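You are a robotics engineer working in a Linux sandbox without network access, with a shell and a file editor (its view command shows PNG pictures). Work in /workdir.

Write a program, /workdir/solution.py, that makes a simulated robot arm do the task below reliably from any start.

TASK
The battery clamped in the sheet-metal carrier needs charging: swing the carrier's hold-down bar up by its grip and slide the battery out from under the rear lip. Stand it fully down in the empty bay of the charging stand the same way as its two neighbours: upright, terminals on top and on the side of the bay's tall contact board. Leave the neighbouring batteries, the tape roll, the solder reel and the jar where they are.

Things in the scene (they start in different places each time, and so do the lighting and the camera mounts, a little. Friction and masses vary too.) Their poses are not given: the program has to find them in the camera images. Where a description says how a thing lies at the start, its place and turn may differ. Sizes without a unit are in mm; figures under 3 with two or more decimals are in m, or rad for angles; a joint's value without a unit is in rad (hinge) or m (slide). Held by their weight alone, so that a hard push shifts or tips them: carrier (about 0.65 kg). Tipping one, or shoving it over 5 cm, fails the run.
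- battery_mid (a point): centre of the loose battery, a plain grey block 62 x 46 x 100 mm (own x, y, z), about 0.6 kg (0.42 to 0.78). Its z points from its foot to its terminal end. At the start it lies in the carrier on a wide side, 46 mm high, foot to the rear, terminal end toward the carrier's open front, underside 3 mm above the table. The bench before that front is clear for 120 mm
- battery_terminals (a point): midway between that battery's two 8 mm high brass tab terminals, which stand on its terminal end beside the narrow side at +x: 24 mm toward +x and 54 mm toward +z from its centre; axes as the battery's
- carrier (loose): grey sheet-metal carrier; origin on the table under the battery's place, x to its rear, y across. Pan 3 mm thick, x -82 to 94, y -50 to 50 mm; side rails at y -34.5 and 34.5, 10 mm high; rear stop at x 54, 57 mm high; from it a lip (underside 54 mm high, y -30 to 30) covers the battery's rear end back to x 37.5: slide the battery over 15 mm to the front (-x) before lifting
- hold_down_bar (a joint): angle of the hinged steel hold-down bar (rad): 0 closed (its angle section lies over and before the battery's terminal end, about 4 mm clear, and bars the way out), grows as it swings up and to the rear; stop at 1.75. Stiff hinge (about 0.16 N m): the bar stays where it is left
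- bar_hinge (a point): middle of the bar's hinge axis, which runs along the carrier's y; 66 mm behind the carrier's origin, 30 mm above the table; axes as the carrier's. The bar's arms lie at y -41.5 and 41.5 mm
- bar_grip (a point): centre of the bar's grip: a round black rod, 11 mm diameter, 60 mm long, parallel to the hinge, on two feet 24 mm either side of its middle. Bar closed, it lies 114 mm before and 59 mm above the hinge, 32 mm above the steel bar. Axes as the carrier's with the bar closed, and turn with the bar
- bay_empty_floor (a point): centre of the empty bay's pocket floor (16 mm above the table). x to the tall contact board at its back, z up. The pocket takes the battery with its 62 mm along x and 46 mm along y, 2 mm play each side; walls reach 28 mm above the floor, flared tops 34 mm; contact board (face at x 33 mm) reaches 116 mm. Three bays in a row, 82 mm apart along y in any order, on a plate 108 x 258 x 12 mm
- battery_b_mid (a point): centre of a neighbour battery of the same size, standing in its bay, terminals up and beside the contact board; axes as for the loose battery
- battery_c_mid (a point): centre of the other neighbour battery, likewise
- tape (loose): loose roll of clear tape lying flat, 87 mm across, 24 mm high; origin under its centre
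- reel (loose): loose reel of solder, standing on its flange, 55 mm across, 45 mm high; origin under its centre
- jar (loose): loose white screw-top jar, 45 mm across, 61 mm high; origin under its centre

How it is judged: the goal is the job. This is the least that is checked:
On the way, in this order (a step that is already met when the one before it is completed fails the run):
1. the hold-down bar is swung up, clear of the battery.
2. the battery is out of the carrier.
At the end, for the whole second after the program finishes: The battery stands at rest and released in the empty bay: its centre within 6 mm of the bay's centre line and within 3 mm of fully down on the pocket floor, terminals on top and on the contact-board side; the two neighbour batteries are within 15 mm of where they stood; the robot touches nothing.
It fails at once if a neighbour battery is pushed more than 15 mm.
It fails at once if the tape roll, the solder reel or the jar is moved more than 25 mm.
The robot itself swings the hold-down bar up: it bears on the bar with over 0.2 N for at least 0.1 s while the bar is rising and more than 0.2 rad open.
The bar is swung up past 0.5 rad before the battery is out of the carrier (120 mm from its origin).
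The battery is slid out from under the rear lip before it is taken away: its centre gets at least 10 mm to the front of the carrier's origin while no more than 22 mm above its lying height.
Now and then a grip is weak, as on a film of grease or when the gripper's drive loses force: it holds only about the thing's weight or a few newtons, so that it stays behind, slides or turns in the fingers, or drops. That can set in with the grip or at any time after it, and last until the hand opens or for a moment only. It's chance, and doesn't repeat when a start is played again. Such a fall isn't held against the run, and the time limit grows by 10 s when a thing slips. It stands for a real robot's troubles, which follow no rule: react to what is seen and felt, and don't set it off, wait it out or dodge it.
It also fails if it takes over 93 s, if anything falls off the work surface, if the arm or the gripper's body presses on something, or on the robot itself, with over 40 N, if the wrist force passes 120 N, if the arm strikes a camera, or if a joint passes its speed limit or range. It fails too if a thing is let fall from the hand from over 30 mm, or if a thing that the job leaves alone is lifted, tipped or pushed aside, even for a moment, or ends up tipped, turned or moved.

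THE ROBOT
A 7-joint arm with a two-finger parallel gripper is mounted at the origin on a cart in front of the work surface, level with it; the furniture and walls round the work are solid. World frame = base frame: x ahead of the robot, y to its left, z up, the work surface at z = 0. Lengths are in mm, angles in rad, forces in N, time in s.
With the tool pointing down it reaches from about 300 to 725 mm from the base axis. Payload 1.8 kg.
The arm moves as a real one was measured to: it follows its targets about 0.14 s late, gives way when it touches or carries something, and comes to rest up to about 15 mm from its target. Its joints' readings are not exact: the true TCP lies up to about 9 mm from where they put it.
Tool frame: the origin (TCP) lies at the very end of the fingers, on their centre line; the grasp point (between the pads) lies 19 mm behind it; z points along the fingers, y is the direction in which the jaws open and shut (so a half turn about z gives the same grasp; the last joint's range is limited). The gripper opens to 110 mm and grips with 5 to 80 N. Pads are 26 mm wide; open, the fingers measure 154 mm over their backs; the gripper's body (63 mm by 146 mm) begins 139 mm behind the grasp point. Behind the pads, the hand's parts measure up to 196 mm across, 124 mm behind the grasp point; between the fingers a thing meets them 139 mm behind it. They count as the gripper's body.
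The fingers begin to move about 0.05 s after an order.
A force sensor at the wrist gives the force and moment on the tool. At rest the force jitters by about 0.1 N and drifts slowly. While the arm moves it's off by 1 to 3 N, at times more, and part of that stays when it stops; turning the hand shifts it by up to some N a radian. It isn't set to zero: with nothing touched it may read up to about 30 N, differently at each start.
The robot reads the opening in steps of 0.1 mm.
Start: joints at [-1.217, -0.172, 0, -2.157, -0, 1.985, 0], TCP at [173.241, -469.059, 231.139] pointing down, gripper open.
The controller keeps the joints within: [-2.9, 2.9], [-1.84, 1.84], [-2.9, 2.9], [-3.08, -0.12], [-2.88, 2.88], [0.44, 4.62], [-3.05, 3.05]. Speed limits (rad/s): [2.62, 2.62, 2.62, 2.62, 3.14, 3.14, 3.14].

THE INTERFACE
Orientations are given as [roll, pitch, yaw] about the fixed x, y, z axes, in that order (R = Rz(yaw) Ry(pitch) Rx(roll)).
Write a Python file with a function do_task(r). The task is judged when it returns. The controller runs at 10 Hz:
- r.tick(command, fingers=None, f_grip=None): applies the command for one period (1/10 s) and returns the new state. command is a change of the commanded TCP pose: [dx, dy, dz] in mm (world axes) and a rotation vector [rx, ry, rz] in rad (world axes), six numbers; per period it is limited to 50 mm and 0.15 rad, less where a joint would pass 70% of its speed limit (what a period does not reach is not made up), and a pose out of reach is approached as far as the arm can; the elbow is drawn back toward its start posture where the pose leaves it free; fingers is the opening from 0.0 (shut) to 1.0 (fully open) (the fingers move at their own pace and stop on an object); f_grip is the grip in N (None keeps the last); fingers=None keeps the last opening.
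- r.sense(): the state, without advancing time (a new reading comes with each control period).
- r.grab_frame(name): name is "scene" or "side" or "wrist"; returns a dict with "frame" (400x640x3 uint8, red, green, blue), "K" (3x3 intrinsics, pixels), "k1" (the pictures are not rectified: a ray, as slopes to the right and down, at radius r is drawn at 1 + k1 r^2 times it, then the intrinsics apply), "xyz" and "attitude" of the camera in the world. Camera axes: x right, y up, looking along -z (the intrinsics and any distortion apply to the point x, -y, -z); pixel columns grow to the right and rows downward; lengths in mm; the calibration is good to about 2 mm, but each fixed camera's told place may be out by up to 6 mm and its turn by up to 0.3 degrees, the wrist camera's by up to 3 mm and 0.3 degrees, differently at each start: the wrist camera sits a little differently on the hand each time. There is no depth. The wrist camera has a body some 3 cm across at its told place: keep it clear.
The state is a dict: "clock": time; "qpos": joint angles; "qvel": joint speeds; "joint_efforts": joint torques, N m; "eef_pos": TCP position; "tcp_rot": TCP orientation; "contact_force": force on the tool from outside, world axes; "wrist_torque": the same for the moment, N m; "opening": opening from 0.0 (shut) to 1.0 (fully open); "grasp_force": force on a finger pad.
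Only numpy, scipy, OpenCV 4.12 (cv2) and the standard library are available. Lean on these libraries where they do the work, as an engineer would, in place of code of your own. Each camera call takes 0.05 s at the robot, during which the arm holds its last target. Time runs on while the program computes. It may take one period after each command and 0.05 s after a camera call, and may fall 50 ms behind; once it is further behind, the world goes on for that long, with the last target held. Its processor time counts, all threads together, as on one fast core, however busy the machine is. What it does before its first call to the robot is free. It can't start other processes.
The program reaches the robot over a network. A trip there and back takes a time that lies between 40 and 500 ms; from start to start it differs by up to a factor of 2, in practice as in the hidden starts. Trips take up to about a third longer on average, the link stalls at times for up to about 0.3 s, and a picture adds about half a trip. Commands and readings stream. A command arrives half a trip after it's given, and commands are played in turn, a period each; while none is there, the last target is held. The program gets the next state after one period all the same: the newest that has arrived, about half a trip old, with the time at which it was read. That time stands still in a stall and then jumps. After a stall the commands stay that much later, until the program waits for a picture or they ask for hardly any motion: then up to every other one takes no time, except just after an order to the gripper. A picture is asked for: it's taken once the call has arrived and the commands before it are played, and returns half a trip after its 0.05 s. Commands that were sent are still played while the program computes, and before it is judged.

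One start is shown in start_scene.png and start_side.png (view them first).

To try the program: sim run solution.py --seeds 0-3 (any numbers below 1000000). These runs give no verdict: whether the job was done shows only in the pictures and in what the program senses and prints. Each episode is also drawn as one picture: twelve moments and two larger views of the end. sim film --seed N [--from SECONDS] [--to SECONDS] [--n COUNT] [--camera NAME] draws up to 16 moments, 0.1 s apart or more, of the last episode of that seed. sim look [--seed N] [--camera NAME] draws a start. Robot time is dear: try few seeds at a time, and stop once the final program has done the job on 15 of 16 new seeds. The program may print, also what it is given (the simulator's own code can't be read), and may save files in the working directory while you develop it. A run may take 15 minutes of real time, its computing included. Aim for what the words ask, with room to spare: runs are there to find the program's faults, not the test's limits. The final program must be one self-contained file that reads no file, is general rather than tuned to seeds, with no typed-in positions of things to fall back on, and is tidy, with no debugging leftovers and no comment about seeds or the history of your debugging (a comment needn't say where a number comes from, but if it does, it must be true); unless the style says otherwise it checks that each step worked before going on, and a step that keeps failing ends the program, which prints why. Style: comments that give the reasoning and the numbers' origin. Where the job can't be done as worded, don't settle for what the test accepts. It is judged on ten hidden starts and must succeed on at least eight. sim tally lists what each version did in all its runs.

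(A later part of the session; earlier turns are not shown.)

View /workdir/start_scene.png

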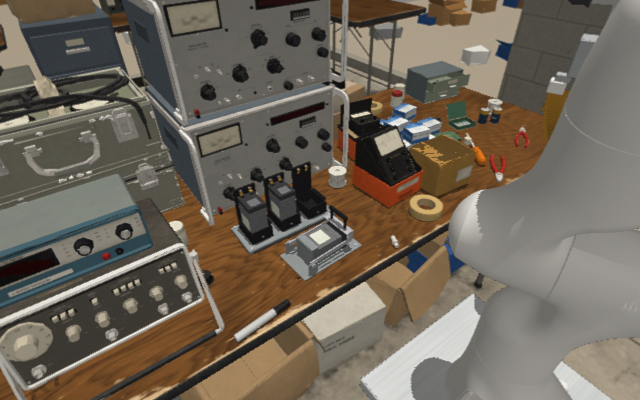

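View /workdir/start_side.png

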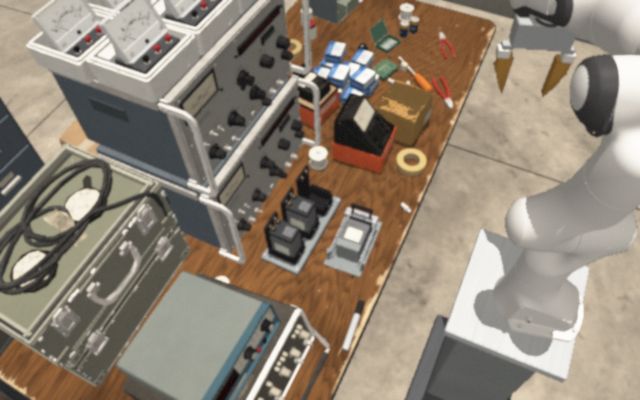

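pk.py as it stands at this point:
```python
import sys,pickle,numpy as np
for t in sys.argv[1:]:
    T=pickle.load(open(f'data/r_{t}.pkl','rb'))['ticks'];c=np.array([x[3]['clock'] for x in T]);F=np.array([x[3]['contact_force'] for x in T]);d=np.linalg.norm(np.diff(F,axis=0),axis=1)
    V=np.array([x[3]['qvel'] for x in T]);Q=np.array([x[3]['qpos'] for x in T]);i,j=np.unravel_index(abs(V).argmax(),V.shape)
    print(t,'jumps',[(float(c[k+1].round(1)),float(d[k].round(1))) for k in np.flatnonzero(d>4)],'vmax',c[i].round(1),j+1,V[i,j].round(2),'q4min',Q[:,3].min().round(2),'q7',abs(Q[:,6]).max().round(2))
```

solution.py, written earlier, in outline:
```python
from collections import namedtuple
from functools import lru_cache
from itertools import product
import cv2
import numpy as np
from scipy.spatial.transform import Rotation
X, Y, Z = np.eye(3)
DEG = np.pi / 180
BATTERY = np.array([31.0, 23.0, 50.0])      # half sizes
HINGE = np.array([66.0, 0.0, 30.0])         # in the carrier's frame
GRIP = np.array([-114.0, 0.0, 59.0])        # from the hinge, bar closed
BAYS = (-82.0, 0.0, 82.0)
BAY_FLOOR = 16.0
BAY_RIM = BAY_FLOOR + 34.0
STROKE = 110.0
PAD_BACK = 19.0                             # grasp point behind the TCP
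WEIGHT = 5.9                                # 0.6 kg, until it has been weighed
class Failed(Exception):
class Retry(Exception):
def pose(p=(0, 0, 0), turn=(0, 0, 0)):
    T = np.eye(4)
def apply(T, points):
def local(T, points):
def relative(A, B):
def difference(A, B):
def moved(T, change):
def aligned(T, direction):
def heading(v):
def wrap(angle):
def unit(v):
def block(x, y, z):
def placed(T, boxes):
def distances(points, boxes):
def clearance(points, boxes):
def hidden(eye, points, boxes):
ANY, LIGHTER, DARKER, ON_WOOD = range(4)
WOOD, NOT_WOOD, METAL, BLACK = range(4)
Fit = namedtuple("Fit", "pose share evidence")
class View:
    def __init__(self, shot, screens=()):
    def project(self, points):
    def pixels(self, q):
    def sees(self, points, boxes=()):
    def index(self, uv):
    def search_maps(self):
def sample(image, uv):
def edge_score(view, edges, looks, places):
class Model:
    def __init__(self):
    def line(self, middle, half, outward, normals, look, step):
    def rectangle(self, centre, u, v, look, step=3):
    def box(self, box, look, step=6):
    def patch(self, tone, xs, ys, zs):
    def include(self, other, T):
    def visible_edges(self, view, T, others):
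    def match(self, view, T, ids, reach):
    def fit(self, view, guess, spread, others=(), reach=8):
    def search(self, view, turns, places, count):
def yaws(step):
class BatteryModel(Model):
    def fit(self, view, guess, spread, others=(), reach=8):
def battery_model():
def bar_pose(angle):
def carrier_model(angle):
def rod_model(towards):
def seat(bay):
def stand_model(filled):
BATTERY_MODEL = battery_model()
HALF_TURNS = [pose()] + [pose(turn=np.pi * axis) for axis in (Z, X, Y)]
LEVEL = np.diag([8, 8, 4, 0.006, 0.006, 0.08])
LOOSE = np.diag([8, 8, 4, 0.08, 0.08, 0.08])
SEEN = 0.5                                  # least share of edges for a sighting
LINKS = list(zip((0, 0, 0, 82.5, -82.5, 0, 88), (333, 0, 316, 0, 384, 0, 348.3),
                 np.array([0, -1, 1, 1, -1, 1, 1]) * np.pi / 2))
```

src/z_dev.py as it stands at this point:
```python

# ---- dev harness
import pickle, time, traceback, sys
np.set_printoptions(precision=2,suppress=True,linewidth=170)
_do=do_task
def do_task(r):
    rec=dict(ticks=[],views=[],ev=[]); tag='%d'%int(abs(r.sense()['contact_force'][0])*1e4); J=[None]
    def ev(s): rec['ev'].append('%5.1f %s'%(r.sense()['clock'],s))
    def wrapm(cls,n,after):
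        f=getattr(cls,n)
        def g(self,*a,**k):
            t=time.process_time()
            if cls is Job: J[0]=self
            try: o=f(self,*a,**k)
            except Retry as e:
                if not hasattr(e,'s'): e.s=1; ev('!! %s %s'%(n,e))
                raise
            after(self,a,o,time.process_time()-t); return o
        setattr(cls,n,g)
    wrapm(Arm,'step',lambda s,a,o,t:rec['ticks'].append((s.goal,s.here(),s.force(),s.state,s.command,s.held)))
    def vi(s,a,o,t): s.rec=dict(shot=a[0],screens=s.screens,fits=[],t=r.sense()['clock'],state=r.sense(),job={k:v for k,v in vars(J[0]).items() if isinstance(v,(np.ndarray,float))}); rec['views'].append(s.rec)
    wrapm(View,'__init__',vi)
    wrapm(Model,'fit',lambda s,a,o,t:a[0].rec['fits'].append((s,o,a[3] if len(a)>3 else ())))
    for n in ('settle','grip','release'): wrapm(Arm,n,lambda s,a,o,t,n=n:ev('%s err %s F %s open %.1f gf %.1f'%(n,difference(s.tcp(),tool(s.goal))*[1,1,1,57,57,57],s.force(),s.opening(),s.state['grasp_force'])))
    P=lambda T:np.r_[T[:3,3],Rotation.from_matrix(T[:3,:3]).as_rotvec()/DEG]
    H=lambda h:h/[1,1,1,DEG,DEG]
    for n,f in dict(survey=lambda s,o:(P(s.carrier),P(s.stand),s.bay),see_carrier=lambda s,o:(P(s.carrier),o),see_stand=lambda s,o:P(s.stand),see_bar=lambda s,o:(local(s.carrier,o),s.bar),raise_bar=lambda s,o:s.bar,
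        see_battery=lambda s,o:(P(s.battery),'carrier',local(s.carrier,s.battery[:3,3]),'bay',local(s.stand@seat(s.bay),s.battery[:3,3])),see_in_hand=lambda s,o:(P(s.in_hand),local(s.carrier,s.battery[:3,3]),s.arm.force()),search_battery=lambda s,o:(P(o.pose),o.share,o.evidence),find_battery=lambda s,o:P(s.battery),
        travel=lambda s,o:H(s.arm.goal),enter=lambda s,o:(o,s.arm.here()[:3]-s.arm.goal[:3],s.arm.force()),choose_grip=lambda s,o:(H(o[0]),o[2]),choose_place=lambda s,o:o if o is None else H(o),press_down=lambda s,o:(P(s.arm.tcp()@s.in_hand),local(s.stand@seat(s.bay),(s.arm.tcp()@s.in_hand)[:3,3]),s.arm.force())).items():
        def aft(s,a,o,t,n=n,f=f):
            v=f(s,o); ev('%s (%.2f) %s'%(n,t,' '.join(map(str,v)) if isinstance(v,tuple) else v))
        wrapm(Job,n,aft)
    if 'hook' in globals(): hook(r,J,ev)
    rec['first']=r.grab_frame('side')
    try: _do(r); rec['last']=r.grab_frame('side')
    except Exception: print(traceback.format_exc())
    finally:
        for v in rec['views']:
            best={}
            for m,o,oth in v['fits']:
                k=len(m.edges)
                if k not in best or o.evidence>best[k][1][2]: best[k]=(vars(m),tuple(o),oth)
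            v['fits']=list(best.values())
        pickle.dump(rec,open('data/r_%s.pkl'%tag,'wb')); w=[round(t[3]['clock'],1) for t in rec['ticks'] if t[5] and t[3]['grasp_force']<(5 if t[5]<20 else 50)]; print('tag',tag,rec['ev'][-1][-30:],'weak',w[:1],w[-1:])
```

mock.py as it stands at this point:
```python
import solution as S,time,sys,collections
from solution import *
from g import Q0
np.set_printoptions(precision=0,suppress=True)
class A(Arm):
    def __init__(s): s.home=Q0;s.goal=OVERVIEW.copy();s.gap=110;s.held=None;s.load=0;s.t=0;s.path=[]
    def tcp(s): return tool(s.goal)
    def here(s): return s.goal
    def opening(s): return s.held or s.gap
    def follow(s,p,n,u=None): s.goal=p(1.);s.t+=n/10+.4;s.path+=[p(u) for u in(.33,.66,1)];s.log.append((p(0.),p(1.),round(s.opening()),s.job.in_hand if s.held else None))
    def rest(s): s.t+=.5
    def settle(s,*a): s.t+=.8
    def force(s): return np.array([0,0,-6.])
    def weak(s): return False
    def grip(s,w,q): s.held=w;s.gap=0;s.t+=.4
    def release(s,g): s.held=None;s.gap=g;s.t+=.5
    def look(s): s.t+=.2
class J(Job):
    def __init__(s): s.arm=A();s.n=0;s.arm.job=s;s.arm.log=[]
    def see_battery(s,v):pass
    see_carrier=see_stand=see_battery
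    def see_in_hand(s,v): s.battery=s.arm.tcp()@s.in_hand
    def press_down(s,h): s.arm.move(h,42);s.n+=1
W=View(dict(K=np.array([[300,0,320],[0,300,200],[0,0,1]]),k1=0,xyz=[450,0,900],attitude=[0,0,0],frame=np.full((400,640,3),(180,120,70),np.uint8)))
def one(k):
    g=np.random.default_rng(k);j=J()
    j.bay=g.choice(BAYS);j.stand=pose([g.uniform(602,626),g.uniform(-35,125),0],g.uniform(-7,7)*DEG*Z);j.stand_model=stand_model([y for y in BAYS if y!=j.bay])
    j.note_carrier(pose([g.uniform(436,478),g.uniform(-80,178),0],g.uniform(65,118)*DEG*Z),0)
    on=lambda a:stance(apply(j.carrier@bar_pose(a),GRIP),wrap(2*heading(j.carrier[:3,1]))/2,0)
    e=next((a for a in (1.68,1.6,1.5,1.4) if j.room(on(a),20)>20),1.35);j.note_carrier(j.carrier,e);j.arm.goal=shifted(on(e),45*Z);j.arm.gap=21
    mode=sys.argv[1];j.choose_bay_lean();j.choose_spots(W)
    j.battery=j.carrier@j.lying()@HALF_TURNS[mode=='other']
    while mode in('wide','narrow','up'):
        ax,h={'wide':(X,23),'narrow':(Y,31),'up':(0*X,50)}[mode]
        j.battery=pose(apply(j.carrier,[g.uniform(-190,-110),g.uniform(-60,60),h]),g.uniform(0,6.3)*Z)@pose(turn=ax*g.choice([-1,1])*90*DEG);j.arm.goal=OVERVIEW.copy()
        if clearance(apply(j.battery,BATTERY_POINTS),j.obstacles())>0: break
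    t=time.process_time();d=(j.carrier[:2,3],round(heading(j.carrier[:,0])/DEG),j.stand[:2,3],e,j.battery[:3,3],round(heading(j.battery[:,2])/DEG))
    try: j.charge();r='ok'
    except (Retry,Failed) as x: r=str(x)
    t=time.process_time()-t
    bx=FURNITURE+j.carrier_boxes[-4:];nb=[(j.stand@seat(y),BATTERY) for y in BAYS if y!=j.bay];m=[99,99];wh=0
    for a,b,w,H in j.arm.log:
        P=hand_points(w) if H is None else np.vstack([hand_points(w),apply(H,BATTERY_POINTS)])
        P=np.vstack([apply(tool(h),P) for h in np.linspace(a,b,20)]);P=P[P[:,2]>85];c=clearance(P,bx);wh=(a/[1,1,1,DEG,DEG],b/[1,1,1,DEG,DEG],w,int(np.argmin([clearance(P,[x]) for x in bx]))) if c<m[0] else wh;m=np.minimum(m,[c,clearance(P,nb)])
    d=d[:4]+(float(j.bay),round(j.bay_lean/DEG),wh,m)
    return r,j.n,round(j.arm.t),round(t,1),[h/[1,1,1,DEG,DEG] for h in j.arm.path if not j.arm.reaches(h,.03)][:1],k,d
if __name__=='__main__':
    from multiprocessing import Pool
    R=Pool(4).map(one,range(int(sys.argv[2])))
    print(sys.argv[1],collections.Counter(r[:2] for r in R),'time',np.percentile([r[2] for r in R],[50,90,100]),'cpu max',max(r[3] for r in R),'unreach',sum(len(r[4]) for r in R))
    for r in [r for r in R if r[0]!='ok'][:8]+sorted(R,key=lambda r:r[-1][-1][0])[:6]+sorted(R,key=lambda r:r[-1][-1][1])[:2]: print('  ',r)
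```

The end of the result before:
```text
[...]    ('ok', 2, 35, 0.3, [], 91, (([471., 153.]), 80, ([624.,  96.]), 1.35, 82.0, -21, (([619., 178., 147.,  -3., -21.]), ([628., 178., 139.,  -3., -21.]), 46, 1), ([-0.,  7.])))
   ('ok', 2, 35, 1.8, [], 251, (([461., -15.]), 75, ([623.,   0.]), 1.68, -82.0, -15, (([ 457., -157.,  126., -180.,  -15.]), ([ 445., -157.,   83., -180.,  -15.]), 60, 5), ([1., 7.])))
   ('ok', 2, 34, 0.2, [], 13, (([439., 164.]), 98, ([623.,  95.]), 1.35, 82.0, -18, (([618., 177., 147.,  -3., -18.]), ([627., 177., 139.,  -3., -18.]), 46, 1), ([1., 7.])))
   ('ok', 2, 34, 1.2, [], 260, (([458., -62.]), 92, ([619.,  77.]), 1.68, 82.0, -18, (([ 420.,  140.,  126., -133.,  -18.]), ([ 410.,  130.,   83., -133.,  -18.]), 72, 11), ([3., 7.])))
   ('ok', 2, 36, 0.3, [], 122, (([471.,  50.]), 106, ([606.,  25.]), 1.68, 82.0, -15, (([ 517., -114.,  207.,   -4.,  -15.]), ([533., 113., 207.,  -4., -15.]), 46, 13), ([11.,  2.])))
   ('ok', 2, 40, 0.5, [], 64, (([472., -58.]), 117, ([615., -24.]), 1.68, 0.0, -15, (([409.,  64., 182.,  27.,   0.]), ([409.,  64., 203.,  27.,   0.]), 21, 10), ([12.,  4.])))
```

```bash
cd /workdir && for m in other up wide; do OMP_NUM_THREADS=1 python mock.py $m 60 | head -1; done; cat > ba.py <<'E'
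import sys,pickle,cv2,numpy as np
import solution; sys.modules['__main__'].__dict__.update({k:v for k,v in vars(solution).items() if not k.startswith('__')})
rows=[]
for t in sys.argv[1:]:
    r=pickle.load(open('data/r_%s.pkl'%t,'rb')); a,b=r['first']['frame'],r['last']['frame']
    d=np.clip(cv2.absdiff(cv2.GaussianBlur(a,(3,3),0),cv2.GaussianBlur(b,(3,3),0)).astype(int)*3,0,255).astype(np.uint8)
    row=np.hstack([a,b,d])[...,::-1].copy(); cv2.putText(row,t,(5,25),0,.8,(0,0,255),2); rows.append(row)
cv2.imwrite('ba.png',np.vstack(rows))
E
sim run dev.py --seeds 107,135,20,158
```

```text
other Counter({('ok', 2): 59, ('ok', 3): 1}) time [33. 36. 47.] cpu max 2.1 unreach 2
up Counter({('ok', 1): 41, ('ok', 2): 19}) time [19. 31. 32.] cpu max 0.4 unreach 0
Still running in the background as job /tmp/bash_jobs.1000/8f25b2e3dadd (pid 4056).
```

```bash
cd /workdir; J=/tmp/bash_jobs.1000/8f25b2e3dadd; cat $J/stdout $J/stderr $J/rc; ps -eo pid,etime,time,stat,cmd | grep -E 'mock|sim' | head
```

```text
other Counter({('ok', 2): 59, ('ok', 3): 1}) time [33. 36. 47.] cpu max 2.1 unreach 2
up Counter({('ok', 1): 41, ('ok', 2): 19}) time [19. 31. 32.] cpu max 0.4 unreach 0
 4104       00:00 00:00:00 S    grep -E mock|sim
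cat: /tmp/bash_jobs.1000/8f25b2e3dadd/rc: No such file or directory
```

```bash
cd /workdir; kill -- -$(cat /tmp/bash_jobs.1000/8f25b2e3dadd/pid); grep -n "while " solution.py
sed -i "s/^def one(k):/def one(k):\n    import faulthandler; faulthandler.dump_traceback_later(25)/" mock.py
OMP_NUM_THREADS=1 timeout 50 python mock.py wide 60 2>&1 | grep -E 'mock.py|solution.py|Timeout|Counter' | head -30
```

```text
381:        while len(found) < count and score.max() > 0:
821:        self.in_hand = None                 # its pose in the tool frame while gripped
1237:        # Lifting while it is still under the lip would tip the carrier.
1377:        # Turn while still low over the clear bench, then cross to the bay.
Timeout (0:00:25)!
  File "/workdir/solution.py", line 116 in distances
  File "/workdir/solution.py", line 120 in clearance
  File "/workdir/mock.py", line 37 in one
Timeout (0:00:25)!
  File "/workdir/solution.py", line 113 in <genexpr>
  File "/workdir/solution.py", line 114 in distances
  File "/workdir/solution.py", line 120 in clearance
  File "/workdir/mock.py", line 37 in one
Timeout (0:00:25)!
Timeout (0:00:25)!
  File "/workdir/mock.py", line 50 in <module>
```

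```bash
cd /workdir && cat > ba.py <<'E'
import sys,pickle,cv2,numpy as np
import solution; sys.modules['__main__'].__dict__.update({k:v for k,v in vars(solution).items() if not k.startswith('__')})
rows=[]
for t in sys.argv[1:]:
    r=pickle.load(open('data/r_%s.pkl'%t,'rb')); a,b=r['first']['frame'],r['last']['frame']
    d=np.clip(cv2.absdiff(cv2.GaussianBlur(a,(3,3),0),cv2.GaussianBlur(b,(3,3),0)).astype(int)*3,0,255).astype(np.uint8)
    row=np.hstack([a,b,d])[...,::-1].copy(); cv2.putText(row,t,(5,25),0,.8,(0,0,255),2); rows.append(row)
cv2.imwrite('ba.png',np.vstack(rows))
E
timeout 1500 sim run dev.py --seeds 107,135,20,158
```

```text
seed 107: ran (50.52 s, 1.6 s of it while the program computed)
  peaks (forces smoothed over 0.04 s; joint_speed as a share of its limit): {'wrist_N': 8.05, 'joint_speed': 0.55}
  printed:
    Done: the battery stands in the bay.
    tag 4218 69.19] bay [ 1.28  1.13 -2.35] weak [] []
seed 135: ran (58.91 s, 2.58 s of it while the program computed)
  peaks (forces smoothed over 0.04 s; joint_speed as a share of its limit): {'wrist_N': 7.49, 'joint_speed': 0.58}
  printed:
    The grip does not hold: gripping again.
    Done: the battery stands in the bay.
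    tag 59239 70.22] bay [ 1.53 -0.22 -0.25] weak [19.1] [19.4]
seed 20: ran (51.99 s, 1.57 s of it while the program computed)
  peaks (forces smoothed over 0.04 s; joint_speed as a share of its limit): {'wrist_N': 10.29, 'joint_speed': 0.55}
  printed:
    Done: the battery stands in the bay.
    tag 51064 68.36] bay [ 1.11  1.24 -0.1 ] weak [] []
seed 158: ran (46.73 s, 1.44 s of it while the program computed)
  peaks (forces smoothed over 0.04 s; joint_speed as a share of its limit): {'wrist_N': 9.67, 'joint_speed': 0.55}
  printed:
    Done: the battery stands in the bay.
    tag 40234    67.13] bay [0.75 0.97 0.38] weak [] []
seed 20 drawn, picture: /workdir/pics/film_42_20.png
seed 107 drawn, picture: /workdir/pics/film_42_107.png
seed 135 drawn, picture: /workdir/pics/film_42_135.png
seed 158 drawn, picture: /workdir/pics/film_42_158.png
4 run
```

```bash
cd /workdir && python ba.py 4218 59239 51064 40234; python pk.py 4218 59239 51064 40234
```

View /workdir/ba.png

View /workdir/pics/film_42_107.png

```text
4218 jumps [(25.3, 4.7), (27.7, 4.3), (28.6, 4.2), (35.8, 9.6), (45.6, 6.5), (46.5, 4.8)] vmax 31.9 7 1.44 q4min -2.84 q7 2.88
59239 jumps [(28.1, 4.1), (45.3, 5.1), (53.9, 11.4), (54.0, 7.7)] vmax 48.6 7 -1.72 q4min -2.86 q7 2.71
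51064 jumps [(1.0, 4.1), (26.4, 4.1), (28.2, 5.2), (36.5, 5.3), (44.7, 7.7), (46.0, 5.3), (47.3, 9.9), (48.1, 5.3), (48.3, 4.9)] vmax 40.5 7 -1.73 q4min -2.8 q7 2.73
40234 jumps [(1.6, 4.1), (7.2, 5.1), (7.3, 4.3), (16.7, 8.7), (16.8, 7.6), (24.3, 5.8), (31.5, 5.3), (31.6, 5.1), (31.8, 4.6), (41.9, 4.6), (42.0, 6.5), (42.9, 4.3)] vmax 21.6 5 -1.71 q4min -2.8 q7 2.6
```

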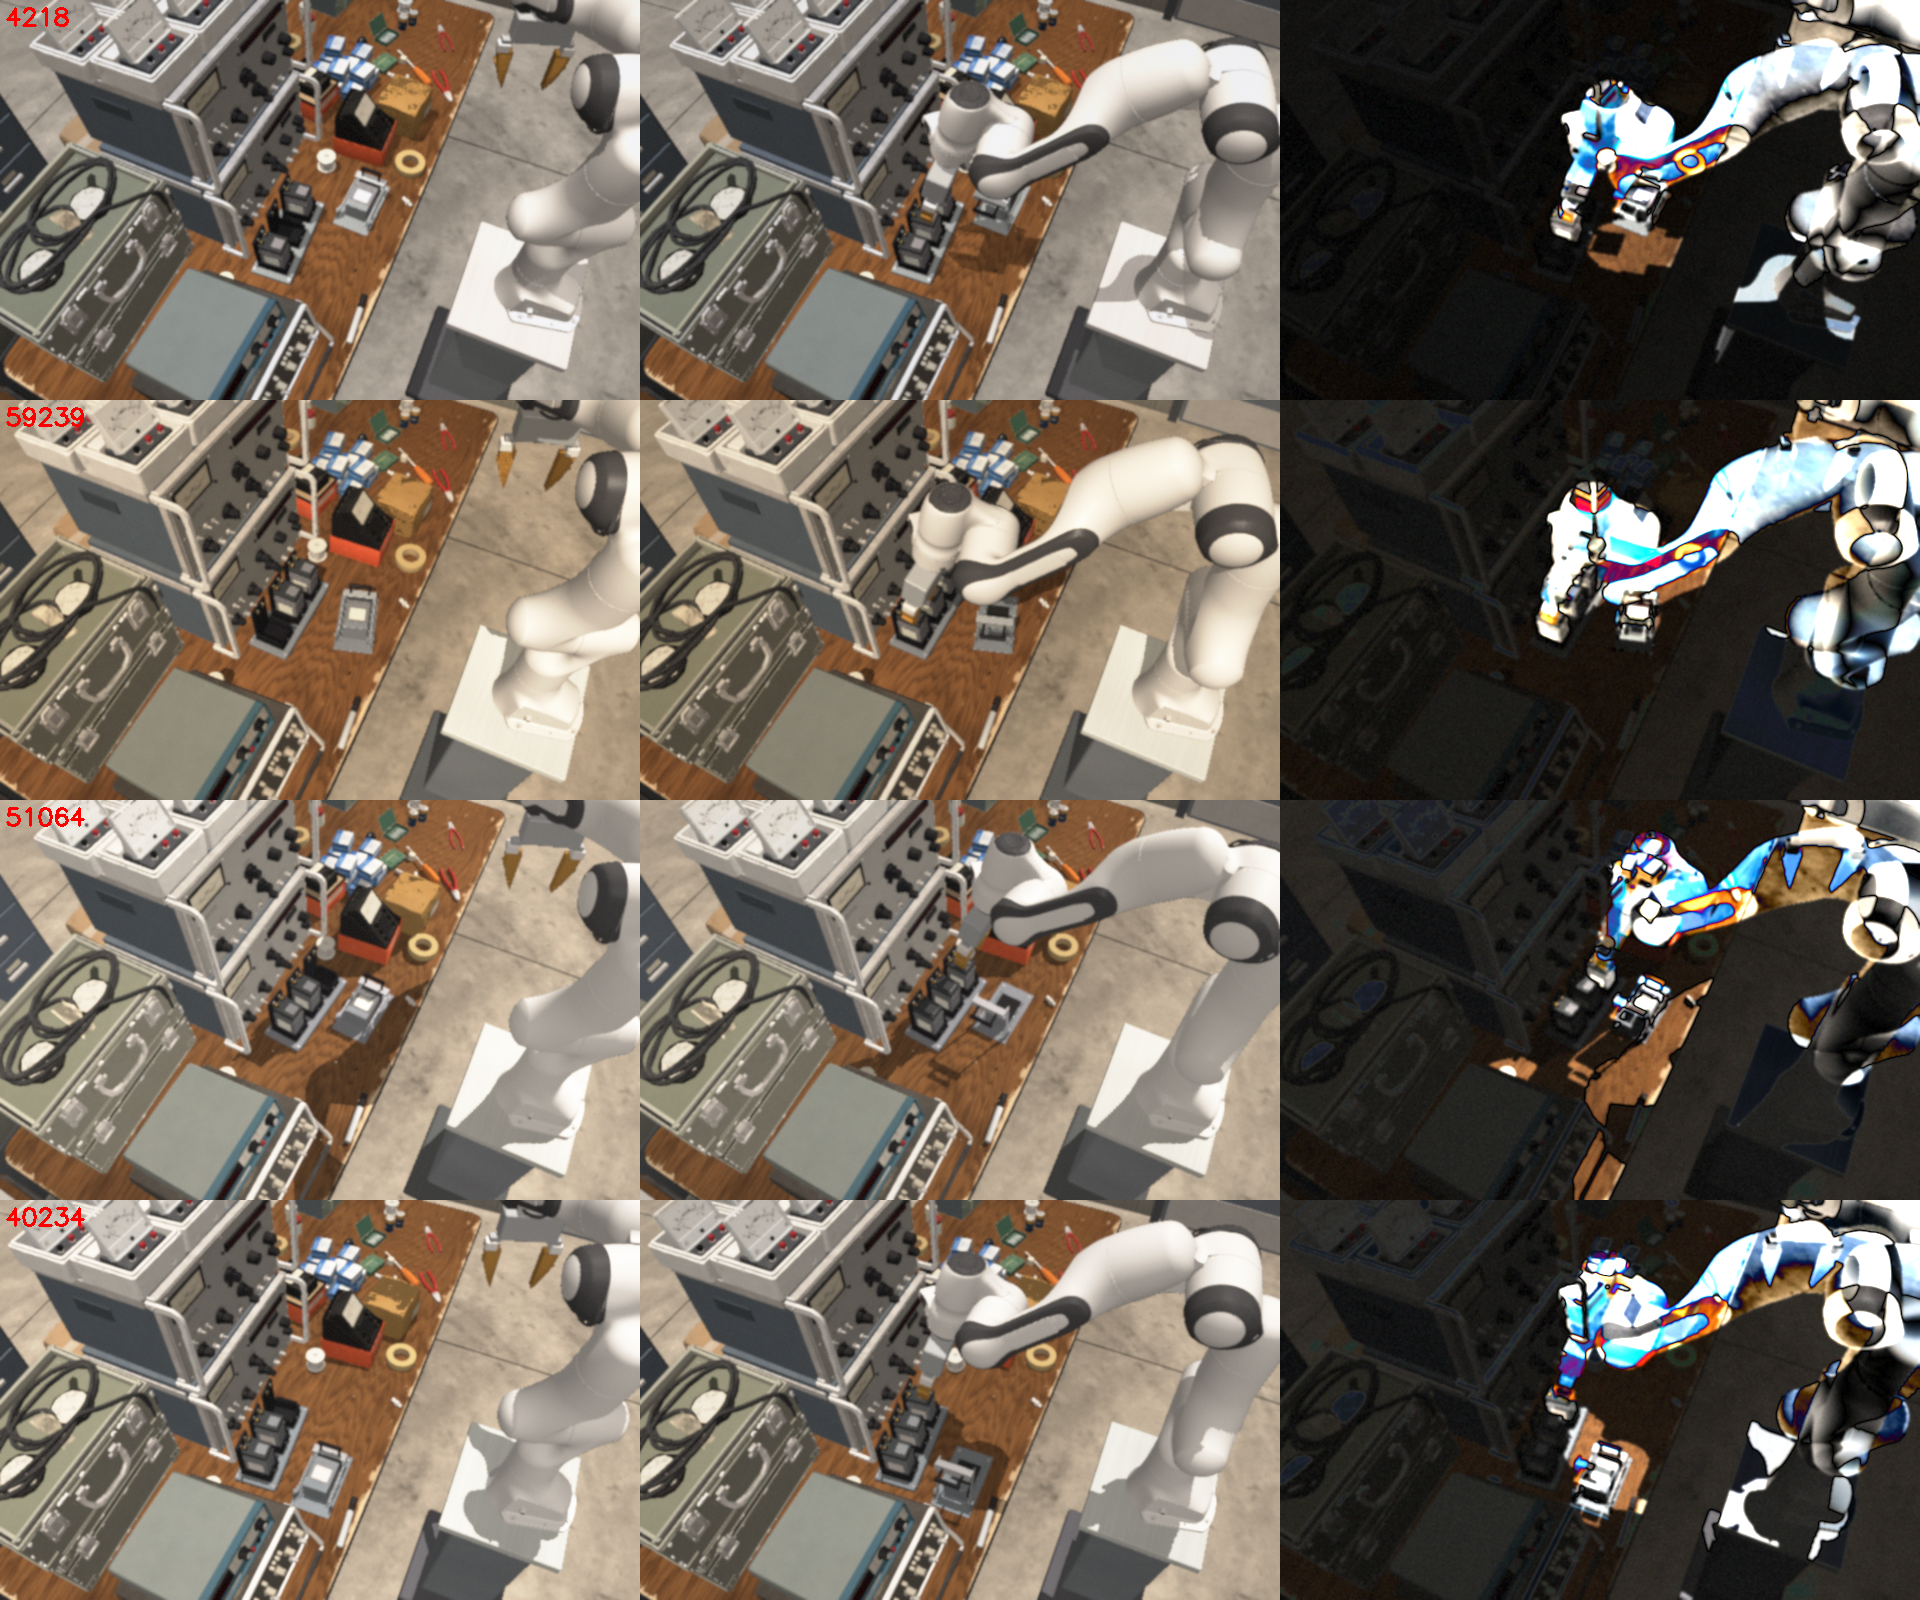

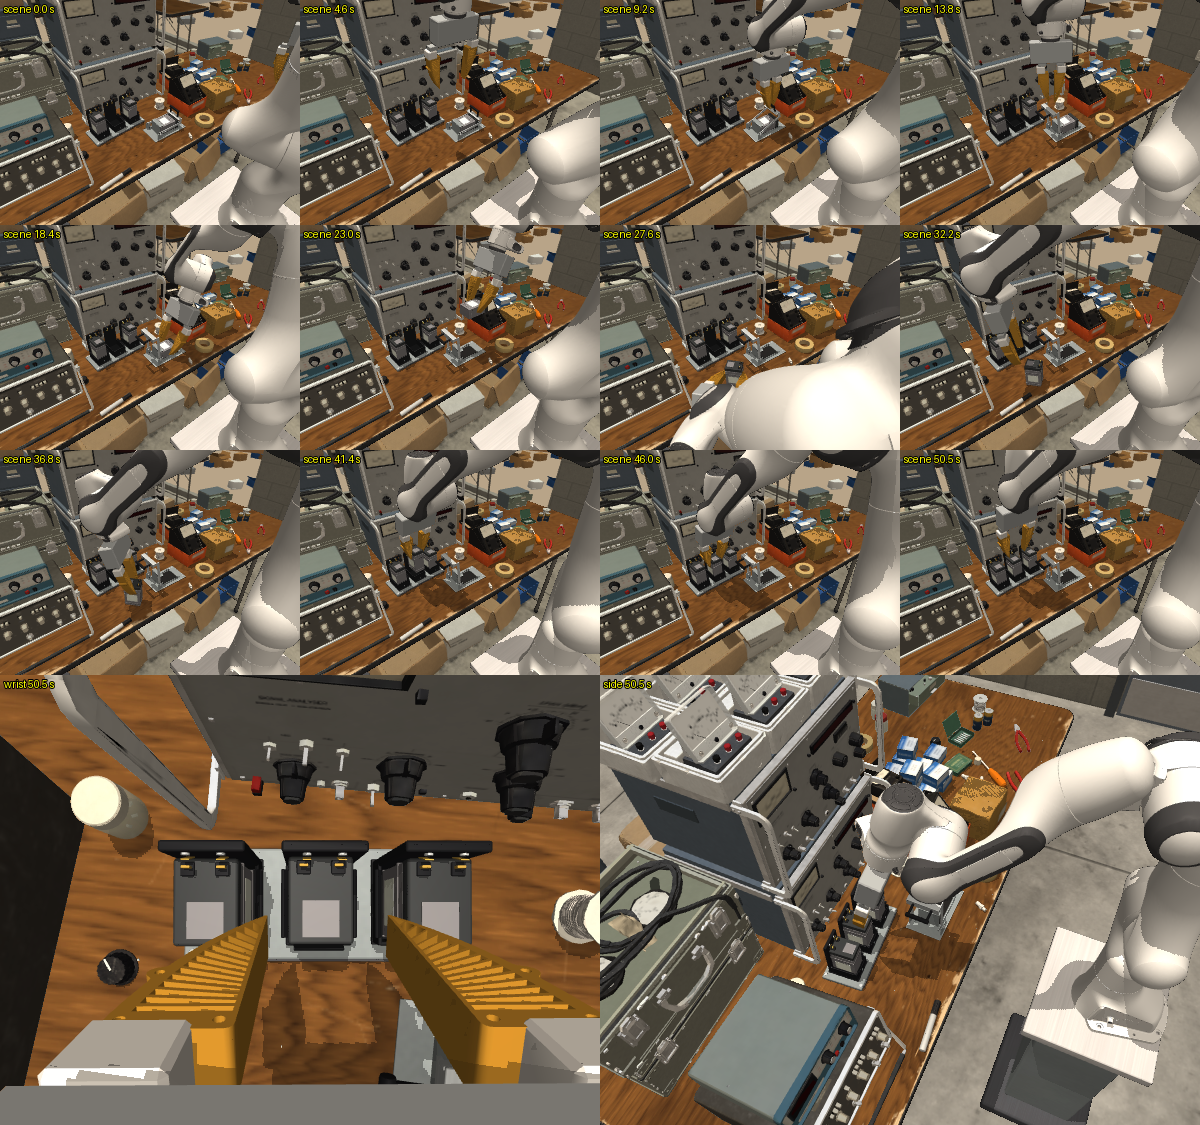

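```bash
cd /workdir && cat > cl.py <<'E'
import sys,pickle,glob,os
from solution import *
import solution as S
from scipy import ndimage
np.set_printoptions(precision=0,suppress=True,linewidth=200)
seen=set();ims=[]
for f in sorted(glob.glob('data/r_*.pkl'),key=os.path.getmtime)[::-1][:70]:
    try: r=pickle.load(open(f,'rb')); v=r['views'][0]; jb=r['views'][1]['job']; C,St=jb['carrier'],jb['stand']
    except Exception as e: continue
    key=np.r_[C[:2,3],St[:2,3]]
    if any(np.abs(key-k).max()<9 for k in map(np.array,seen)): continue
    seen.add(tuple(key))
    view=View(v['shot'],v['screens']); things=placed(C,carrier_model(0).solids)+placed(St,stand_model([y for y in BAYS if y!=jb['bay']]).solids)+[(C@Job.lying(),BATTERY)]
    xs,ys=(np.arange(*s,5) for s in FREE_AREA); P=Job.places(5).astype(float)
    known=things+FURNITURE
    m=(view.sees(P,known)&(distances(P,known)>8)&(view.wood[view.index(view.project(P))]<.3)).reshape(len(xs),-1)
    m=ndimage.binary_opening(m,np.ones((4,4)))
    bx=[block(xs[a][[0,-1]],ys[b][[0,-1]],(0,45)) for a,b in ndimage.find_objects(ndimage.label(m)[0])]
    c=min([clearance(apply(tool(t[1]),hand_points(round(t[3]['opening']*110))),bx) for t in r['ticks'][::2]]) if bx else -1
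    print(f[7:-4],C[:2,3],[np.r_[B[:2,3],2*h[:2]] for B,h in bx],round(float(c)))
    im=v['shot']['frame'][...,::-1].copy()
    for B,h in bx: cv2.polylines(im,[view.project(apply(B,h*[[-1,-1,-1],[1,-1,-1],[1,1,-1],[-1,1,-1]])).astype(np.int32)],True,(0,255,0),2)
    ims.append(cv2.resize(im,(480,300)))
ims=(ims+[ims[0]*0]*24)[:24]
cv2.imwrite('m.png',np.vstack([np.hstack(ims[i:i+4]) for i in range(0,24,4)]))
print(r.keys())
E
timeout 600 python cl.py | sed 's/array//g'; grep -n "scene" g.py | head; ls data | grep -v '^r_' | head -20
```

View /workdir/m.png

```text
59239 [457. -25.] [([530., 295.,  30.,  20.]), ([ 652., -180.,   45.,   40.])] 80
4218 [477. -78.] [([532., 295.,  25.,  20.]), ([ 635., -170.,   60.,   70.])] 65
51064 [466. -49.] [([530., 295.,  30.,  20.]), ([ 652., -180.,   45.,   40.])] 70
40234 [455. 157.] [([530., 292.,  30.,  25.]), ([ 630., -178.,   60.,   55.])] 104
28300 [461. 164.] [([532., 292.,  25.,  25.]), ([ 640., -178.,   60.,   55.])] 100
24770 [451. -38.] [([530., 298.,  20.,  15.]), ([ 625., -172.,   60.,   65.])] 74
59841 [460.  64.] [([532., 292.,  25.,  25.]), ([ 662., -168.,   25.,   55.])] 110
19640 [438. 146.] [([532., 295.,  25.,  20.]), ([ 660., -160.,   30.,   60.])] 118
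26482 [451.  47.] [([528., 295.,  25.,  20.]), ([ 668., -182.,   15.,   25.])] 125
10187 [461.  31.] [([ 665., -162.,   20.,   35.])] 139
29659 [459.  38.] [([530., 298.,  30.,  15.]), ([ 630., -165.,   60.,   70.])] 78
11967 [460.  65.] [([532., 292.,  25.,  25.]), ([ 658., -178.,   35.,   45.])] 86
19310 [458. 147.] [([532., 295.,  25.,  20.]), ([ 652., -182.,   45.,   35.])] 97
6670 [454. -13.] [([530., 295.,  30.,  20.]), ([ 648., -168.,   55.,   65.])] 57
1065 [453. 139.] [([532., 295.,  25.,  20.]), ([ 652., -170.,   45.,   60.])] 68
35858 [448. 106.] [([530., 292.,  30.,  25.]), ([ 620., -180.,   60.,   50.])] 88
15624 [458. -14.] [([530., 295.,  30.,  20.]), ([ 652., -180.,   45.,   40.])] 130
23772 [480.  12.] [([ 652., -170.,   45.,   60.])] 75
23669 [452.  74.] [([530., 295.,  30.,  20.]), ([ 652., -182.,   45.,   35.])] 128
10254 [455.  63.] [([532., 295.,  25.,  20.]), ([ 668., -178.,   15.,   25.])] 111
54352 [464.  67.] [([530., 292.,  30.,  25.]), ([ 625., -165.,   60.,   70.])] 56
1804 [439.  64.] [([530., 292.,  30.,  25.]), ([ 620., -165.,   60.,   70.])] 63
24074 [453. 122.] [([528., 295.,  25.,  20.]), ([ 652., -180.,   45.,   40.])] 90
dict_keys(['ticks', 'views', 'ev'])
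s0.pkl
s1_180.pkl
s1_2407.pkl
s1_667.pkl
s2_2170.pkl
```

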